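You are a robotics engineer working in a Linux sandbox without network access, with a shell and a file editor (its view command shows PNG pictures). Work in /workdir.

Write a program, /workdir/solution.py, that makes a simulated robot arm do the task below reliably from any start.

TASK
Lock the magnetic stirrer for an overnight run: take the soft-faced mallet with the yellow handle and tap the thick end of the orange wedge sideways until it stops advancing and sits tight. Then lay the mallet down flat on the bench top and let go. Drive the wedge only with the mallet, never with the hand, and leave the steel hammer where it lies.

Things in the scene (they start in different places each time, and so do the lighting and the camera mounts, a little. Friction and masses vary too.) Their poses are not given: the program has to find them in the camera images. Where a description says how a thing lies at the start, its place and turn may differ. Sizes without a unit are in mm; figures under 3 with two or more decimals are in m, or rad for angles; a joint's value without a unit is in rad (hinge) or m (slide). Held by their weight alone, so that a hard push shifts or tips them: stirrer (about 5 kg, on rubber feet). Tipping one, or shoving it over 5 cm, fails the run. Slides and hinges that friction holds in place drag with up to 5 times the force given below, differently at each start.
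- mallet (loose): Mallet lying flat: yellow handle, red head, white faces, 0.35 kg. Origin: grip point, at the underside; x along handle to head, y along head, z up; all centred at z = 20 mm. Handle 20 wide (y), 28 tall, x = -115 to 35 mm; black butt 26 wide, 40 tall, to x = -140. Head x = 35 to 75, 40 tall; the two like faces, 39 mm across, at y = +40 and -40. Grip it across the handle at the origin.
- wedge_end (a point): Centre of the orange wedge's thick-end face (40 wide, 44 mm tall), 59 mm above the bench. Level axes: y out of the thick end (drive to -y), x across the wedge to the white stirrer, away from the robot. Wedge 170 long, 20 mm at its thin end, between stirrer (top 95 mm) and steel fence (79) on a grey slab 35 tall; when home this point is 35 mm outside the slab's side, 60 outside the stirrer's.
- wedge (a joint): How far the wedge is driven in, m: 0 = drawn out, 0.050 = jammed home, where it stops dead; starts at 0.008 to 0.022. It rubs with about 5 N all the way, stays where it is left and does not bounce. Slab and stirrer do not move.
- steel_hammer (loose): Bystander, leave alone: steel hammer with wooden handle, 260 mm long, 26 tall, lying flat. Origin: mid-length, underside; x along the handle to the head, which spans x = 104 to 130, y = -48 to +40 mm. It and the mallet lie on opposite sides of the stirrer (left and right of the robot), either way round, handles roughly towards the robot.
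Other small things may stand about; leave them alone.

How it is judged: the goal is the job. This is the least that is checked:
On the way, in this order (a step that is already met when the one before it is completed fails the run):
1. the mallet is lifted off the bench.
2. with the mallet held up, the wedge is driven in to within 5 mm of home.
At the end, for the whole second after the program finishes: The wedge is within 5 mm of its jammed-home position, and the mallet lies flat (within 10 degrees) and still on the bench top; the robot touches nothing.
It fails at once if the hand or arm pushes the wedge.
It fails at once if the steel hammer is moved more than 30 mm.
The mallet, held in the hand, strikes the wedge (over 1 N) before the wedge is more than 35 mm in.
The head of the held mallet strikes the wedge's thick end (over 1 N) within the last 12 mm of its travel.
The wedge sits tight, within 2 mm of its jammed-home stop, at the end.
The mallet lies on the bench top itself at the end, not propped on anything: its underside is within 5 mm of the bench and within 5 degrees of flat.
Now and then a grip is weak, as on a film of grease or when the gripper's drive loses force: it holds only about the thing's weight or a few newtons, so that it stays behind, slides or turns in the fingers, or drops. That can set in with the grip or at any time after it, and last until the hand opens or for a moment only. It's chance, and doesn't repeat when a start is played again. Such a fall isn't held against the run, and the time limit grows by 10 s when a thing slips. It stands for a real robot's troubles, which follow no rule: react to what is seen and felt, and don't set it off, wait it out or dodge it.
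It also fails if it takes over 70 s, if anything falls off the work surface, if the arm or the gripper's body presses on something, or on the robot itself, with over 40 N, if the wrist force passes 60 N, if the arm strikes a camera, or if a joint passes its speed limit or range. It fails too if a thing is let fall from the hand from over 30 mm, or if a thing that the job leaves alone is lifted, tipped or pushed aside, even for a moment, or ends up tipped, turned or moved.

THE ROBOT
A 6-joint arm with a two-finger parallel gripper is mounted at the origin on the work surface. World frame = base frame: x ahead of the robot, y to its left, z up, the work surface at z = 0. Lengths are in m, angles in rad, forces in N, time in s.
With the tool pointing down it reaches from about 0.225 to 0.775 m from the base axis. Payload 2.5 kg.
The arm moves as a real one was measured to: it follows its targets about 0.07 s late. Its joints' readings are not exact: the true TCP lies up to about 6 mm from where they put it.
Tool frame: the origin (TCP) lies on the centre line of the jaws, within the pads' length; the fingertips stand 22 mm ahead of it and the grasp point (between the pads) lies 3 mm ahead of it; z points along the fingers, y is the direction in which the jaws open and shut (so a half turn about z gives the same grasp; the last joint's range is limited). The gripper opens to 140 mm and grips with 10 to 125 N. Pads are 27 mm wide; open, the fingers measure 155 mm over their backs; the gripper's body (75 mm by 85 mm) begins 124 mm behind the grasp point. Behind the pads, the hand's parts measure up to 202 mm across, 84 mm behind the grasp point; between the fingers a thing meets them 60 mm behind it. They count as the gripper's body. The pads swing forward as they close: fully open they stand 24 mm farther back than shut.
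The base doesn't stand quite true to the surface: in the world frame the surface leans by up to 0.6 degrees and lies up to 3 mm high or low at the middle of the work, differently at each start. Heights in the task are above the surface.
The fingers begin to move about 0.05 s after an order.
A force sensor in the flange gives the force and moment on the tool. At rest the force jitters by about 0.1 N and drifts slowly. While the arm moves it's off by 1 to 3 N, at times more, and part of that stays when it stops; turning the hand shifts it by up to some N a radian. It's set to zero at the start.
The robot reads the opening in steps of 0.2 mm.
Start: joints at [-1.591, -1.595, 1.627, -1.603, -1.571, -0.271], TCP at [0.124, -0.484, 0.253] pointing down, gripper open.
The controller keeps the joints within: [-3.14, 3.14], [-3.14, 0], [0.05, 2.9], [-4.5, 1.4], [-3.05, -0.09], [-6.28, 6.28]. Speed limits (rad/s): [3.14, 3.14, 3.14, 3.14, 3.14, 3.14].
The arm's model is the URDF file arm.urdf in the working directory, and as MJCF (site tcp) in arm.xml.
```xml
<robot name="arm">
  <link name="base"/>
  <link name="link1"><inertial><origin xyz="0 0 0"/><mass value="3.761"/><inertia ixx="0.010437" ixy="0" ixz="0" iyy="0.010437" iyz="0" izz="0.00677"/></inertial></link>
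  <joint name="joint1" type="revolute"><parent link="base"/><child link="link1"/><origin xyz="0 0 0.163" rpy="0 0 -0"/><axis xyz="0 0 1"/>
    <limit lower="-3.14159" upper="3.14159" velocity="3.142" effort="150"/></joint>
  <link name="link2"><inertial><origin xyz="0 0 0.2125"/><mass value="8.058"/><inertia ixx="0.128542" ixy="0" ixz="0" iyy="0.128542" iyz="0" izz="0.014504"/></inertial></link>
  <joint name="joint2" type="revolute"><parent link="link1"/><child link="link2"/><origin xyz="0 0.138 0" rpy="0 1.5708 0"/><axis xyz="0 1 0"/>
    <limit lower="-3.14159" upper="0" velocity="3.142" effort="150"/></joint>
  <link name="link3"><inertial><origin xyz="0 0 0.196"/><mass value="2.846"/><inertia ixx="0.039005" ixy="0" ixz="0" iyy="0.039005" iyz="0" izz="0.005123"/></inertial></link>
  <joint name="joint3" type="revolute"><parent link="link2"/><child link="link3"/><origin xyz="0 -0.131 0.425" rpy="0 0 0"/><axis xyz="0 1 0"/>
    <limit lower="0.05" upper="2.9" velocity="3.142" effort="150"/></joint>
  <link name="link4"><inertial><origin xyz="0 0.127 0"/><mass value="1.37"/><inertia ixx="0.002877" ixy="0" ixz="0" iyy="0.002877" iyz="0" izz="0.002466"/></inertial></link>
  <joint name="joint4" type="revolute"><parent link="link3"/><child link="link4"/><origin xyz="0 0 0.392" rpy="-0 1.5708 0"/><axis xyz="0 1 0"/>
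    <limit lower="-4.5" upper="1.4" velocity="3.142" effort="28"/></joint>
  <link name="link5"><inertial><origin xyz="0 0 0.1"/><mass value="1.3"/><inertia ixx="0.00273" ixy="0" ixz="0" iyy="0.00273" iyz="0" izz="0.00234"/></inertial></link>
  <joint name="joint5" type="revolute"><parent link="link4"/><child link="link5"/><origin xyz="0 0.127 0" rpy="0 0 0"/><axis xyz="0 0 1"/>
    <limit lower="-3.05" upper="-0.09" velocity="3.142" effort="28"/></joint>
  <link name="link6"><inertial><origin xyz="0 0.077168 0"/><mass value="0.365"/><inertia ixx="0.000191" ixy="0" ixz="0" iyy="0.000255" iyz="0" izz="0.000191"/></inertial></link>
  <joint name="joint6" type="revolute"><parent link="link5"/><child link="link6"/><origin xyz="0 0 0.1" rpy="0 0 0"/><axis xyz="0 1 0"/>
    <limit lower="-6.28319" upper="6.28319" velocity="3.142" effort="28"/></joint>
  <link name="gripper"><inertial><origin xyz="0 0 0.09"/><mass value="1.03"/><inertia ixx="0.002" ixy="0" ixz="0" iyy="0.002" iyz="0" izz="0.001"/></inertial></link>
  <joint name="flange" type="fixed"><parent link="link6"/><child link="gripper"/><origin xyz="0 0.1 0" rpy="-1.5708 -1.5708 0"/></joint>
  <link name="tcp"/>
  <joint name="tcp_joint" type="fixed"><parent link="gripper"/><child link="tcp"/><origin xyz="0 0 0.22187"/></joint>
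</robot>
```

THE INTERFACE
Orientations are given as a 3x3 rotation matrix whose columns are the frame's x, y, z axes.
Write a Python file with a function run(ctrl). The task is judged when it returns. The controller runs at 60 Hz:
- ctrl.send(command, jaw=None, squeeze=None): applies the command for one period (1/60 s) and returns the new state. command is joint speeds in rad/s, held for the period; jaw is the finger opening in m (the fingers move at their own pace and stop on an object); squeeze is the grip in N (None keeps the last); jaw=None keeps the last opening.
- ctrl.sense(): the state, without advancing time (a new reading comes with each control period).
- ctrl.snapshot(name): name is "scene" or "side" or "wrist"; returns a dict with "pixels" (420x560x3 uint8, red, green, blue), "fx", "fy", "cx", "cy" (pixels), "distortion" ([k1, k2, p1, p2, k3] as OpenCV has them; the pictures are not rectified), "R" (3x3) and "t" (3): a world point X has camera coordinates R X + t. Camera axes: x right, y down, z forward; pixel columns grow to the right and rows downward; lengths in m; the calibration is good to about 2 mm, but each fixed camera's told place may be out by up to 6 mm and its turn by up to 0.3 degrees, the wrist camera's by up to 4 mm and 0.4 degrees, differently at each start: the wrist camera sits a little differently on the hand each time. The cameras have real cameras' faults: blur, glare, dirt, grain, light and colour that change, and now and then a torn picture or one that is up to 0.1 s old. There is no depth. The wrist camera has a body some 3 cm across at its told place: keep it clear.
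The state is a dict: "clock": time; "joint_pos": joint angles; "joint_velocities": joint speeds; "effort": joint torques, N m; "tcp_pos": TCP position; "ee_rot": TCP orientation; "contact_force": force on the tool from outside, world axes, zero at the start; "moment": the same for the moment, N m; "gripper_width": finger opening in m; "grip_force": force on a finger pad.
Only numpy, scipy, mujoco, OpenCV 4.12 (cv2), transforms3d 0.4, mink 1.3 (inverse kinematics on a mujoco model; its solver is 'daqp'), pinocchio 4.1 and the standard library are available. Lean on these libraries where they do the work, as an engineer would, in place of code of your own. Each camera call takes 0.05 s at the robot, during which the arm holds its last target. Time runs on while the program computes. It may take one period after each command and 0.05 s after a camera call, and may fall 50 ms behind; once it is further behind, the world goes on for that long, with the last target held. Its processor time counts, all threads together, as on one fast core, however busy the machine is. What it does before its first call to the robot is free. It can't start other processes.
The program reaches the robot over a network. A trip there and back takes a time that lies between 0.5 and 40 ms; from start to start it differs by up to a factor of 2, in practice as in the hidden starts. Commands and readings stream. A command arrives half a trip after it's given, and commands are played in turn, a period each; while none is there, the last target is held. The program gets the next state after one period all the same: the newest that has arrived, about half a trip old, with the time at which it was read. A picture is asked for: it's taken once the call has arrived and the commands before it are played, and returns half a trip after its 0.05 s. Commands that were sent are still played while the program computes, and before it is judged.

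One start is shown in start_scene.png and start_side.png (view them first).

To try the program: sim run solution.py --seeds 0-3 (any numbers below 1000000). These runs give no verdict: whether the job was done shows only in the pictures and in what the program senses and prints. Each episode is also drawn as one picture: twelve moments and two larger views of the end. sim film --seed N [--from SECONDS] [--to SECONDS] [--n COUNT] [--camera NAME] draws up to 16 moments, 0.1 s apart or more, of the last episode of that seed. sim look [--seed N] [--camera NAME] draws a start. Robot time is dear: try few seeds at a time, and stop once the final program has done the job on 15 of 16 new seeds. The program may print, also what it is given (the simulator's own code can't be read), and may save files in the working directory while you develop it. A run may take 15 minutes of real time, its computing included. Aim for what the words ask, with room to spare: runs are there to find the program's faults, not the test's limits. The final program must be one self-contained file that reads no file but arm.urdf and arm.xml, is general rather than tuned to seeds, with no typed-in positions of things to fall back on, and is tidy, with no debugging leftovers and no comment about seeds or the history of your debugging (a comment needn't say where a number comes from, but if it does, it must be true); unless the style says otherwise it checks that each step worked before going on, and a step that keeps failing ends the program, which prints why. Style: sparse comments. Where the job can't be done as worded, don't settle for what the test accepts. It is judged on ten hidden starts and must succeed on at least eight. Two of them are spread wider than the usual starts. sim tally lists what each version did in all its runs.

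View /workdir/start_scene.png

View /workdir/start_side.png

```bash
cd /workdir; ls -la; cat arm.xml; sim --help; nproc; python -V
```

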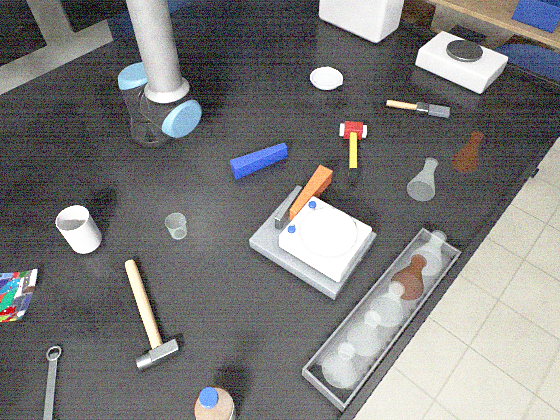

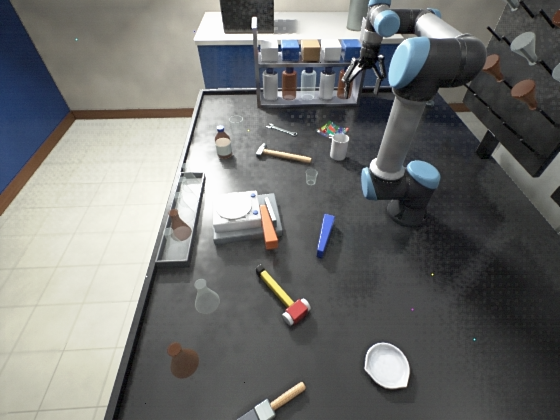

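```text
total 880
drwxr-xr-x  3 agent agent   4096 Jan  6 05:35 .
drwxr-xr-x 23 root  root    4096 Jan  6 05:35 ..
-rw-r--r--  1 agent agent   2854 Jan  1  1970 arm.urdf
-rw-r--r--  1 agent agent   1910 Jan  1  1970 arm.xml
drwxr-xr-x  2 agent agent   4096 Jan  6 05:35 pics
-rw-r--r--  1 agent agent 564850 Jan  1  1970 start_scene.png
-rw-r--r--  1 agent agent 313541 Jan  1  1970 start_side.png
<mujoco model="arm">
  <compiler angle="radian" eulerseq="XYZ"/>
  <worldbody>
    <body name="link1" pos="0 0 0.163" euler="0 0 -0">
      <joint name="joint1" axis="0 0 1" range="-3.14159 3.14159" armature="2.92"/>
      <inertial pos="0 0 0" mass="3.761" fullinertia="0.010437 0.010437 0.00677 0 0 0"/>
      <body name="link2" pos="0 0.138 0" euler="0 1.5708 0">
        <joint name="joint2" axis="0 1 0" range="-3.14159 0" armature="2.93"/>
        <inertial pos="0 0 0.2125" mass="8.058" fullinertia="0.128542 0.128542 0.014504 0 0 0"/>
        <body name="link3" pos="0 -0.131 0.425" euler="0 0 0">
          <joint name="joint3" axis="0 1 0" range="0.05 2.9" armature="2.59"/>
          <inertial pos="0 0 0.196" mass="2.846" fullinertia="0.039005 0.039005 0.005123 0 0 0"/>
          <body name="link4" pos="0 0 0.392" euler="-0 1.5708 0">
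            <joint name="joint4" axis="0 1 0" range="-4.5 1.4" armature="0.304"/>
            <inertial pos="0 0.127 0" mass="1.37" fullinertia="0.002877 0.002877 0.002466 0 0 0"/>
            <body name="link5" pos="0 0.127 0" euler="0 0 0">
              <joint name="joint5" axis="0 0 1" range="-3.05 -0.09" armature="0.299"/>
              <inertial pos="0 0 0.1" mass="1.3" fullinertia="0.00273 0.00273 0.00234 0 0 0"/>
              <body name="link6" pos="0 0 0.1" euler="0 0 0">
                <joint name="joint6" axis="0 1 0" range="-6.28319 6.28319" armature="0.292"/>
                <inertial pos="0 0.077168 0" mass="0.365" fullinertia="0.000191 0.000255 0.000191 0 0 0"/>
                <body name="gripper" pos="0 0.1 0" euler="-1.5708 -1.5708 0">
                  <inertial pos="0 0 0.090" mass="1.03" diaginertia="0.002 0.002 0.001"/>
                  <site name="tcp" pos="0 0 0.22187"/>
                </body>
              </body>
            </body>
          </body>
        </body>
      </body>
    </body>
  </worldbody>
</mujoco>usage: sim [-h] {run,look,film,tally} ...

positional arguments:
  {run,look,film,tally}

options:
  -h, --help            show this help message and exit
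4
Python 3.13.15
```

```bash
cd /workdir; for c in run look film tally; do sim $c --help; done; for s in 0 1 2 3 4 5; do sim look --seed $s; done; ls pics
```

```text
usage: sim run [-h] [--seeds SEEDS] [--film] program

positional arguments:
  program

options:
  -h, --help     show this help message and exit
  --seeds SEEDS
  --film
usage: sim look [-h] [--seed SEED] [--camera CAMERA]

options:
  -h, --help       show this help message and exit
  --seed SEED
  --camera CAMERA
usage: sim film [-h] [--seed SEED] [--from START] [--to STOP] [--n N]
                [--camera CAMERA]

options:
  -h, --help       show this help message and exit
  --seed SEED
  --from START
  --to STOP
  --n N
  --camera CAMERA
usage: sim tally [-h] [program]

positional arguments:
  program

options:
  -h, --help  show this help message and exit
picture: /workdir/pics/look_1.png
picture: /workdir/pics/look_2.png
picture: /workdir/pics/look_3.png
picture: /workdir/pics/look_4.png
picture: /workdir/pics/look_5.png
picture: /workdir/pics/look_6.png
look_1.png
look_2.png
look_3.png
look_4.png
look_5.png
look_6.png
```

```bash
cd /workdir; python -c "
import cv2,numpy as np
ims=[cv2.imread(f'pics/look_{i}.png') for i in range(1,7)]
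print(ims[0].shape)
cv2.imwrite('m.png',np.vstack([np.hstack(ims[:3]),np.hstack(ims[3:])]))"
```

View /workdir/m.png

```text
(420, 560, 3)
```

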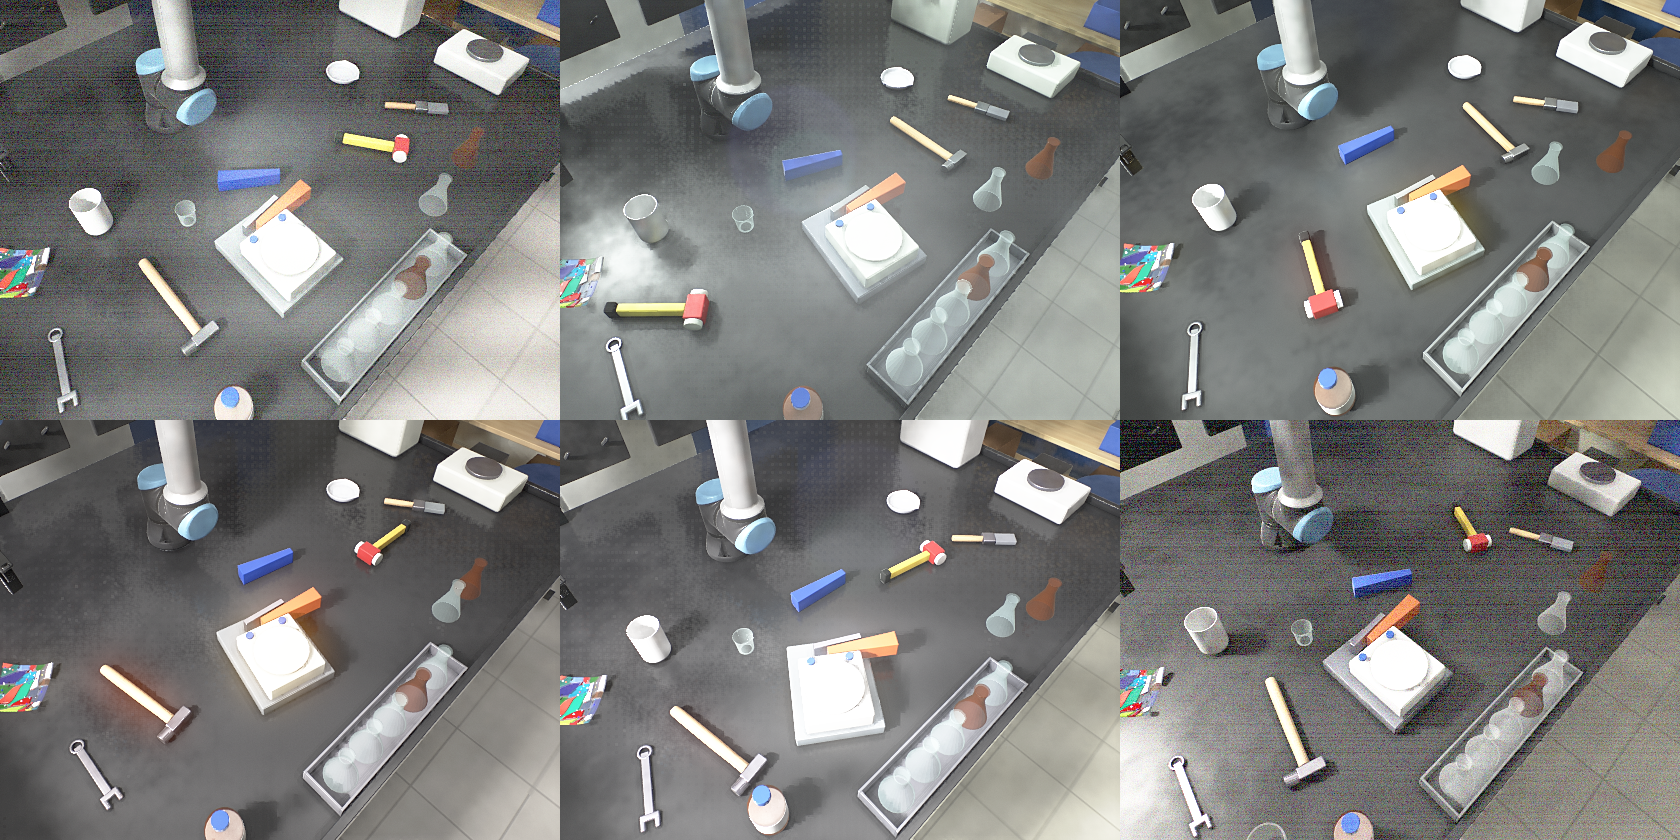

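```bash
cd /workdir; mkdir -p d; cat > probe.py <<'E'
import numpy as np, mujoco, pickle, time
from scipy.spatial.transform import Rotation as Ro
M=mujoco.MjModel.from_xml_path('arm.xml'); D=mujoco.MjData(M)
def fk(q):
    D.qpos[:]=q; mujoco.mj_kinematics(M,D); mujoco.mj_comPos(M,D)
    J=np.zeros((6,6)); mujoco.mj_jacSite(M,D,J[:3],J[3:],0)
    return D.site_xpos[0].copy(),D.site_xmat[0].reshape(3,3).copy(),J
def ik(p,R,q):
    q=q.copy()
    for i in range(100):
        a,B,J=fk(q); e=np.r_[p-a,Ro.from_matrix(R@B.T).as_rotvec()]
        d=np.linalg.solve(J.T@J+1e-5*np.eye(6),J.T@e); q+=d*min(1,.2/max(1e-9,abs(d).max()))
    return q
def down(y): return np.array([[np.cos(y),np.sin(y),0],[np.sin(y),-np.cos(y),0],[0,0,-1]])
def run(c):
    s=c.sense(); print(s); out=[]
    def snap(ns):
        for n in ns:
            im=c.snapshot(n); out.append((n,im,c.sense()))
    snap(['scene','side','wrist'])
    for n,im,s in out: print(n,{k:v for k,v in im.items() if k!='pixels'}, -im['R'].T@im['t'])
    im=out[-1][1]; print('cam in tool',s['ee_rot'].T@(-im['R'].T@im['t']-s['tcp_pos']),s['ee_rot'].T@im['R'].T)
    q=np.array(s['joint_pos']); R0=s['ee_rot']; y0=np.arctan2(R0[1,0],R0[0,0])
    for p,dy in [([.4,-.3,.28],.8),([.45,0,.28],1.4),([.42,.15,.25],1.6),([.35,.35,.28],2.1)]:
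        q1=ik(np.array(p),down(y0+dy),q); print(q1)
        N=90; u=np.linspace(0,1,N+1); u=u**3*(10-15*u+6*u*u)
        for k in np.diff(u): s=c.send((q1-q)*k*60)
        for k in range(20): s=c.send(np.zeros(6))
        print(s['joint_pos']-q1,s['contact_force'],s['clock']); q=q1
        snap(['wrist','scene','side'])
    pickle.dump(out,open(f'd/probe{int(time.time())}.pkl','wb'))
E
sim run probe.py --seeds 2; ls d
```

```text
seed 2: ran (9.66 s)
  peaks (forces smoothed over 0.04 s; joint_speed as a share of its limit): {'wrist_N': 1.21, 'joint_speed': 0.27}
  printed:
    {'clock': 0.0, 'joint_pos': array([-1.591272, -1.594488,  1.627212, -1.6035  , -1.570812, -0.271272]), 'joint_velocities': array([-0.00083829, -0.00066814,  0.00181921, -0.0001635 ,  0.00130773,
           -0.00115522]), 'effort': array([-1.41530618e-01, -2.21071021e+01, -2.37463964e+01, -2.67118254e+00,
           -1.21907942e-03, -3.61118283e-03]), 'tcp_pos': array([ 0.12410411, -0.48435804,  0.25318718]), 'ee_rot': array([[ 2.48175452e-01, -9.68715100e-01, -1.52537440e-05],
           [-9.68715100e-01, -2.48175452e-01,  2.06434310e-05],
           [-2.37832081e-05,  9.65333930e-06, -1.00000000e+00]]), 'contact_force': array([0., 0., 0.]), 'moment': array([-0.00016961,  0.0016051 ,  0.0012104 ]), 'grip_force': 0.0, 'gripper_width': 0.140024}
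    scene {'fx': 428.39124999999996, 'fy': 428.39124999999996, 'cx': 276.79625000000004, 'cy': 189.97875, 'distortion': array([0., 0., 0., 0., 0.]), 'R': array([[ 0.69337856,  0.72053173, -0.00775905],
           [ 0.56325917, -0.54868564, -0.61780512],
           [-0.44940547,  0.42400247, -0.78629296]]), 't': array([-0.3390032 , -0.24466562,  1.37444329])} [ 0.99055005 -0.4727493   0.92692908]
    side {'fx': 304.605, 'fy': 304.605, 'cx': 287.2525, 'cy': 210.51500000000001, 'distortion': array([0., 0., 0., 0., 0.]), 'R': array([[-9.98922938e-01,  4.63953653e-02,  6.58237926e-04],
           [ 3.28343767e-02,  7.16827201e-01, -6.96477328e-01],
           [-3.27851629e-02, -6.95705566e-01, -7.17578496e-01]]), 't': array([0.50700567, 0.0311273 , 1.23869147])} [0.54604825 0.81592893 0.91020409]
    wrist {'fx': 234.94916666666668, 'fy': 234.94916666666668, 'cx': 279.5, 'cy': 209.5, 'distortion': array([0., 0., 0., 0., 0.]), 'R': array([[-9.68734870e-01, -2.48096873e-01,  8.32578475e-04],
           [-2.40001425e-01,  9.37964649e-01,  2.50243147e-01],
           [-6.28654714e-02,  2.42219443e-01, -9.68182666e-01]]), 't': array([-0.02321197,  0.4516548 ,  0.58669883])} [ 0.12279465 -0.57150492  0.45502744]
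    cam in tool [ 0.08408673  0.02288804 -0.20182343] [[-8.10223910e-05 -9.68181537e-01 -2.50248885e-01]
     [ 9.99999644e-01 -2.88557533e-04  7.92625764e-04]
     [-8.39616831e-04 -2.50248732e-01  9.68181216e-01]]
    [-0.9148183  -1.59442765  1.55873077 -1.53510538 -1.57079294 -0.39481463]
    [-1.69726051e-06 -2.43462896e-05  2.12287580e-05 -1.86221267e-05
     -1.90638176e-05 -9.37046823e-06] [-0.32026955  0.49344494 -0.53808941] 2.0333
    [-0.30236478 -1.71716054  1.67016491 -1.52380668 -1.57079292 -0.3823611 ]
    [ 1.27760420e-05 -3.46240426e-06  7.08653070e-06 -1.32145115e-06
     -4.30811493e-05 -6.89716574e-06] [-0.35989992  1.19559079  0.48171983] 4.0667
    [ 0.03784766 -1.7278527   1.75565682 -1.5986069  -1.57079276 -0.24214867]
    [-1.16608820e-05 -1.52956704e-05  3.91840509e-05 -2.10959833e-05
     -1.92392412e-05 -1.13340905e-05] [-0.65366482  1.27026586  0.46548646] 6.1083
    [ 0.51125562 -1.60669809  1.57060517 -1.53470979 -1.57079279 -0.2687407 ]
    [ 4.37793256e-06 -5.91432078e-06  3.88267059e-05 -6.21449349e-06
     -1.92145607e-05  1.27047242e-05] [-1.20918001  1.65234518 -0.0657199 ] 8.1417
seed 2 drawn, picture: /workdir/pics/film_1_2.png
1 run
probe1799213822.pkl
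```

```bash
cd /workdir; python -c "
import cv2,numpy as np,pickle,glob
o=pickle.load(open(glob.glob('d/probe*')[0],'rb'))
ims=[x[1]['pixels'][:,:,::-1] for x in o]
w=[ims[i] for i in (2,3,6,9,12,10)]
cv2.imwrite('m.png',np.vstack([np.hstack(w[:3]),np.hstack(w[3:])]))"
```

View /workdir/m.png

View /workdir/pics/film_1_2.png

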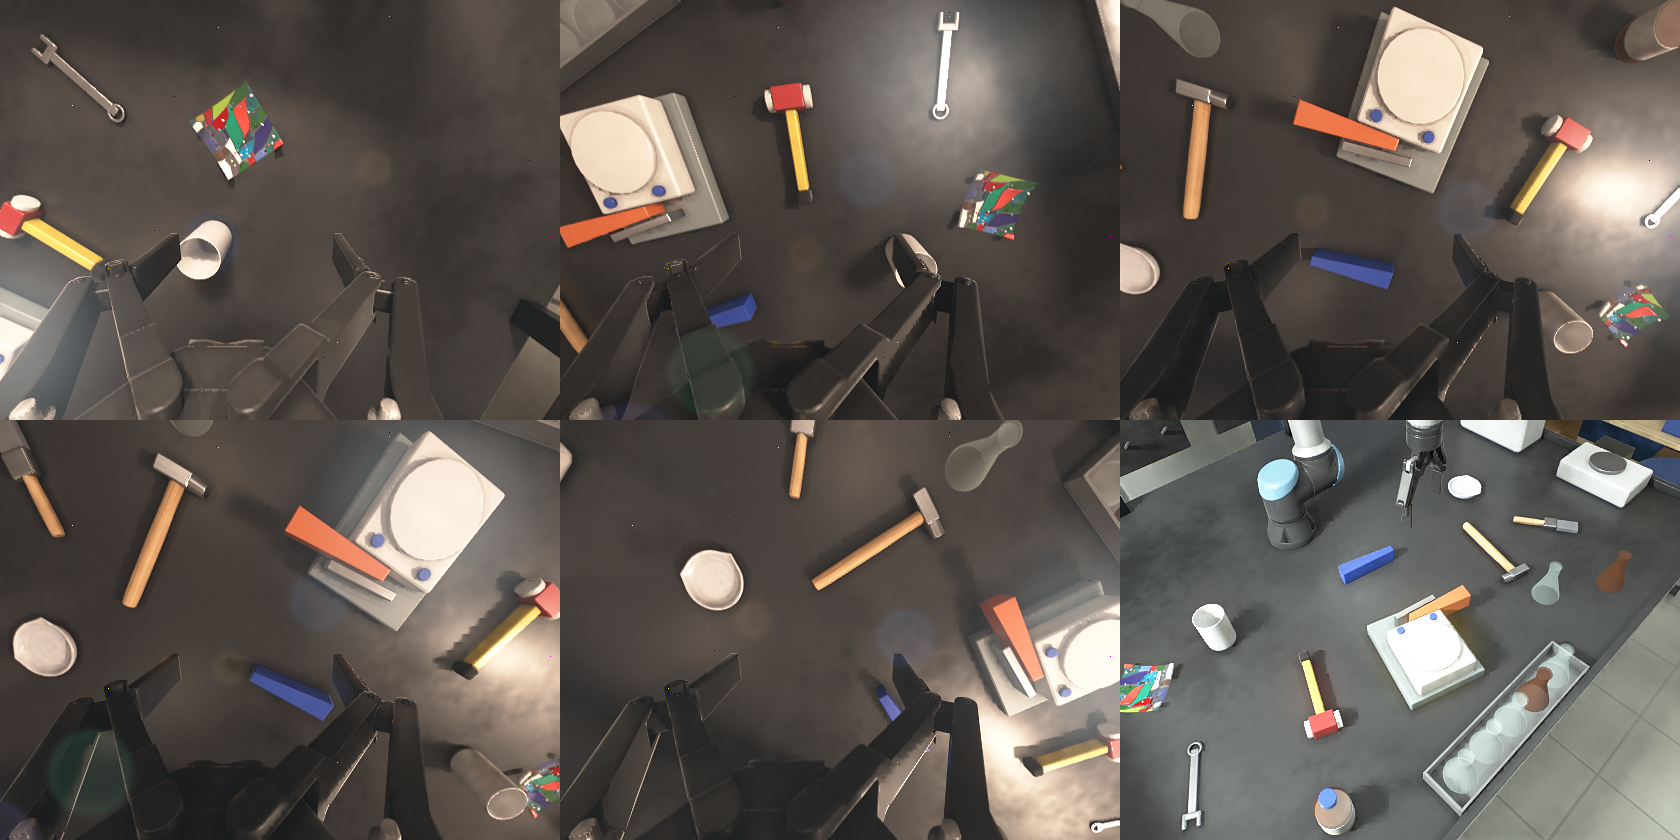

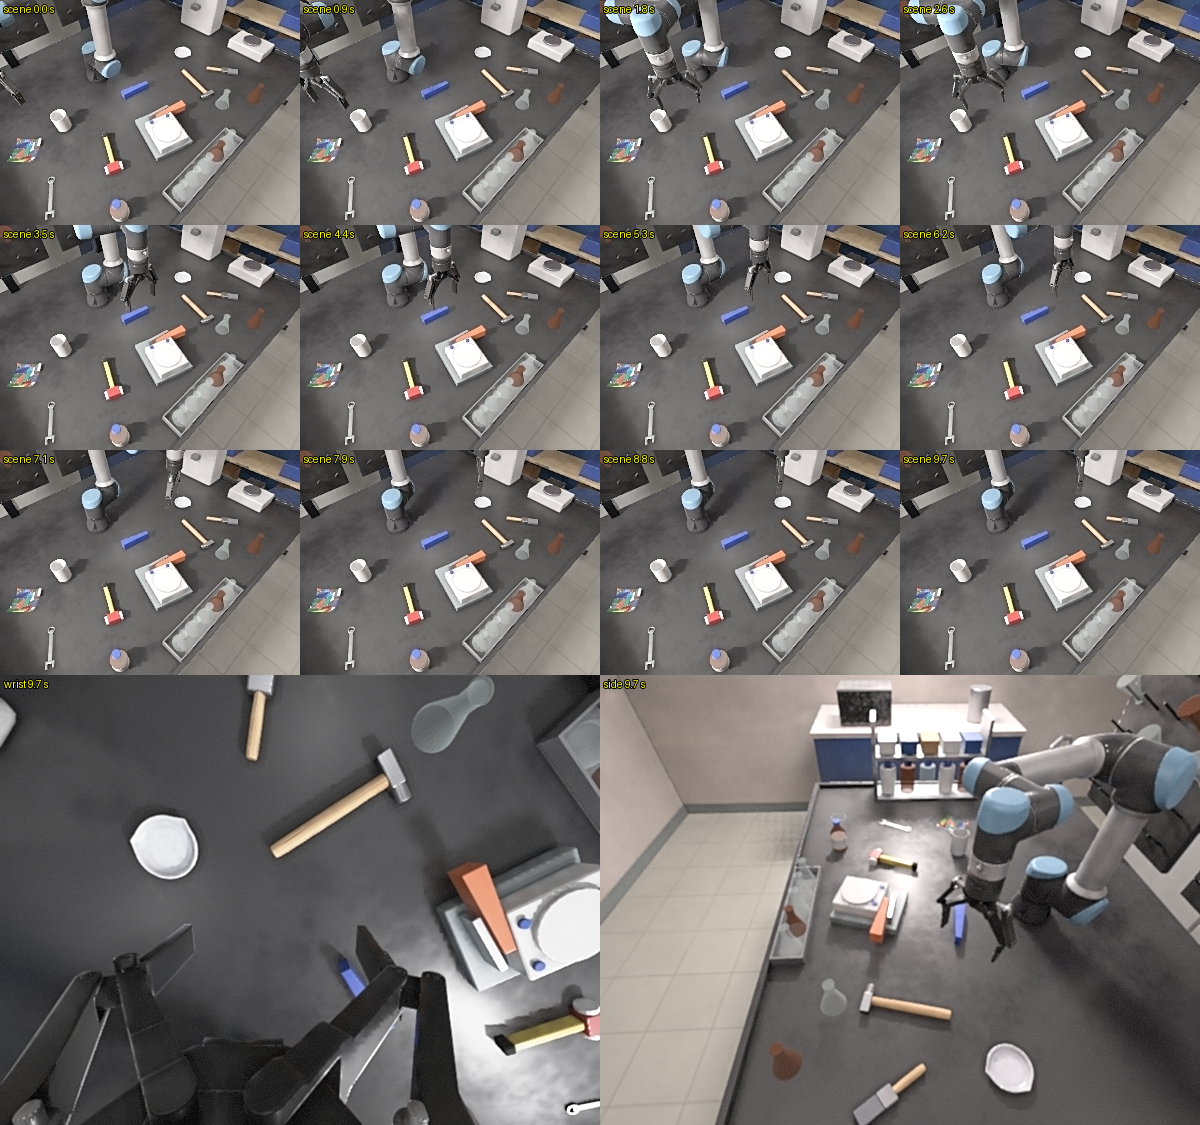

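```bash
cd /workdir; for s in $(seq 100 123); do for c in scene side; do f=$(sim look --seed $s --camera $c | awk '{print $2}'); mv $f d/look_${s}_$c.png; done; done
cat > top.py <<'E'
import cv2,numpy as np,pickle,glob
o=pickle.load(open(sorted(glob.glob('d/probe*'))[0],'rb'))
cal={n:im for n,im,s in o[:2]}
def top(im,px,z,res=.003):
    xs=np.arange(.85,.1,-res); ys=np.arange(.6,-.6,-res)
    X,Y=np.meshgrid(xs,ys,indexing='ij'); P=np.stack([X,Y,X*0+z],-1)@im['R'].T+im['t']
    return cv2.remap(px,(P[...,0]/P[...,2]*im['fx']+im['cx']).astype('f'),(P[...,1]/P[...,2]*im['fy']+im['cy']).astype('f'),1)
for n in cal:
    t=[top(cal[n],cv2.imread(f'd/look_{s}_{n}.png'),.03) for s in range(100,124)]
    cv2.imwrite(f'm_{n}.png',np.vstack([np.hstack(t[i:i+4]) for i in range(0,24,4)]))
E
python top.py
```

View /workdir/m_scene.png

View /workdir/m_side.png

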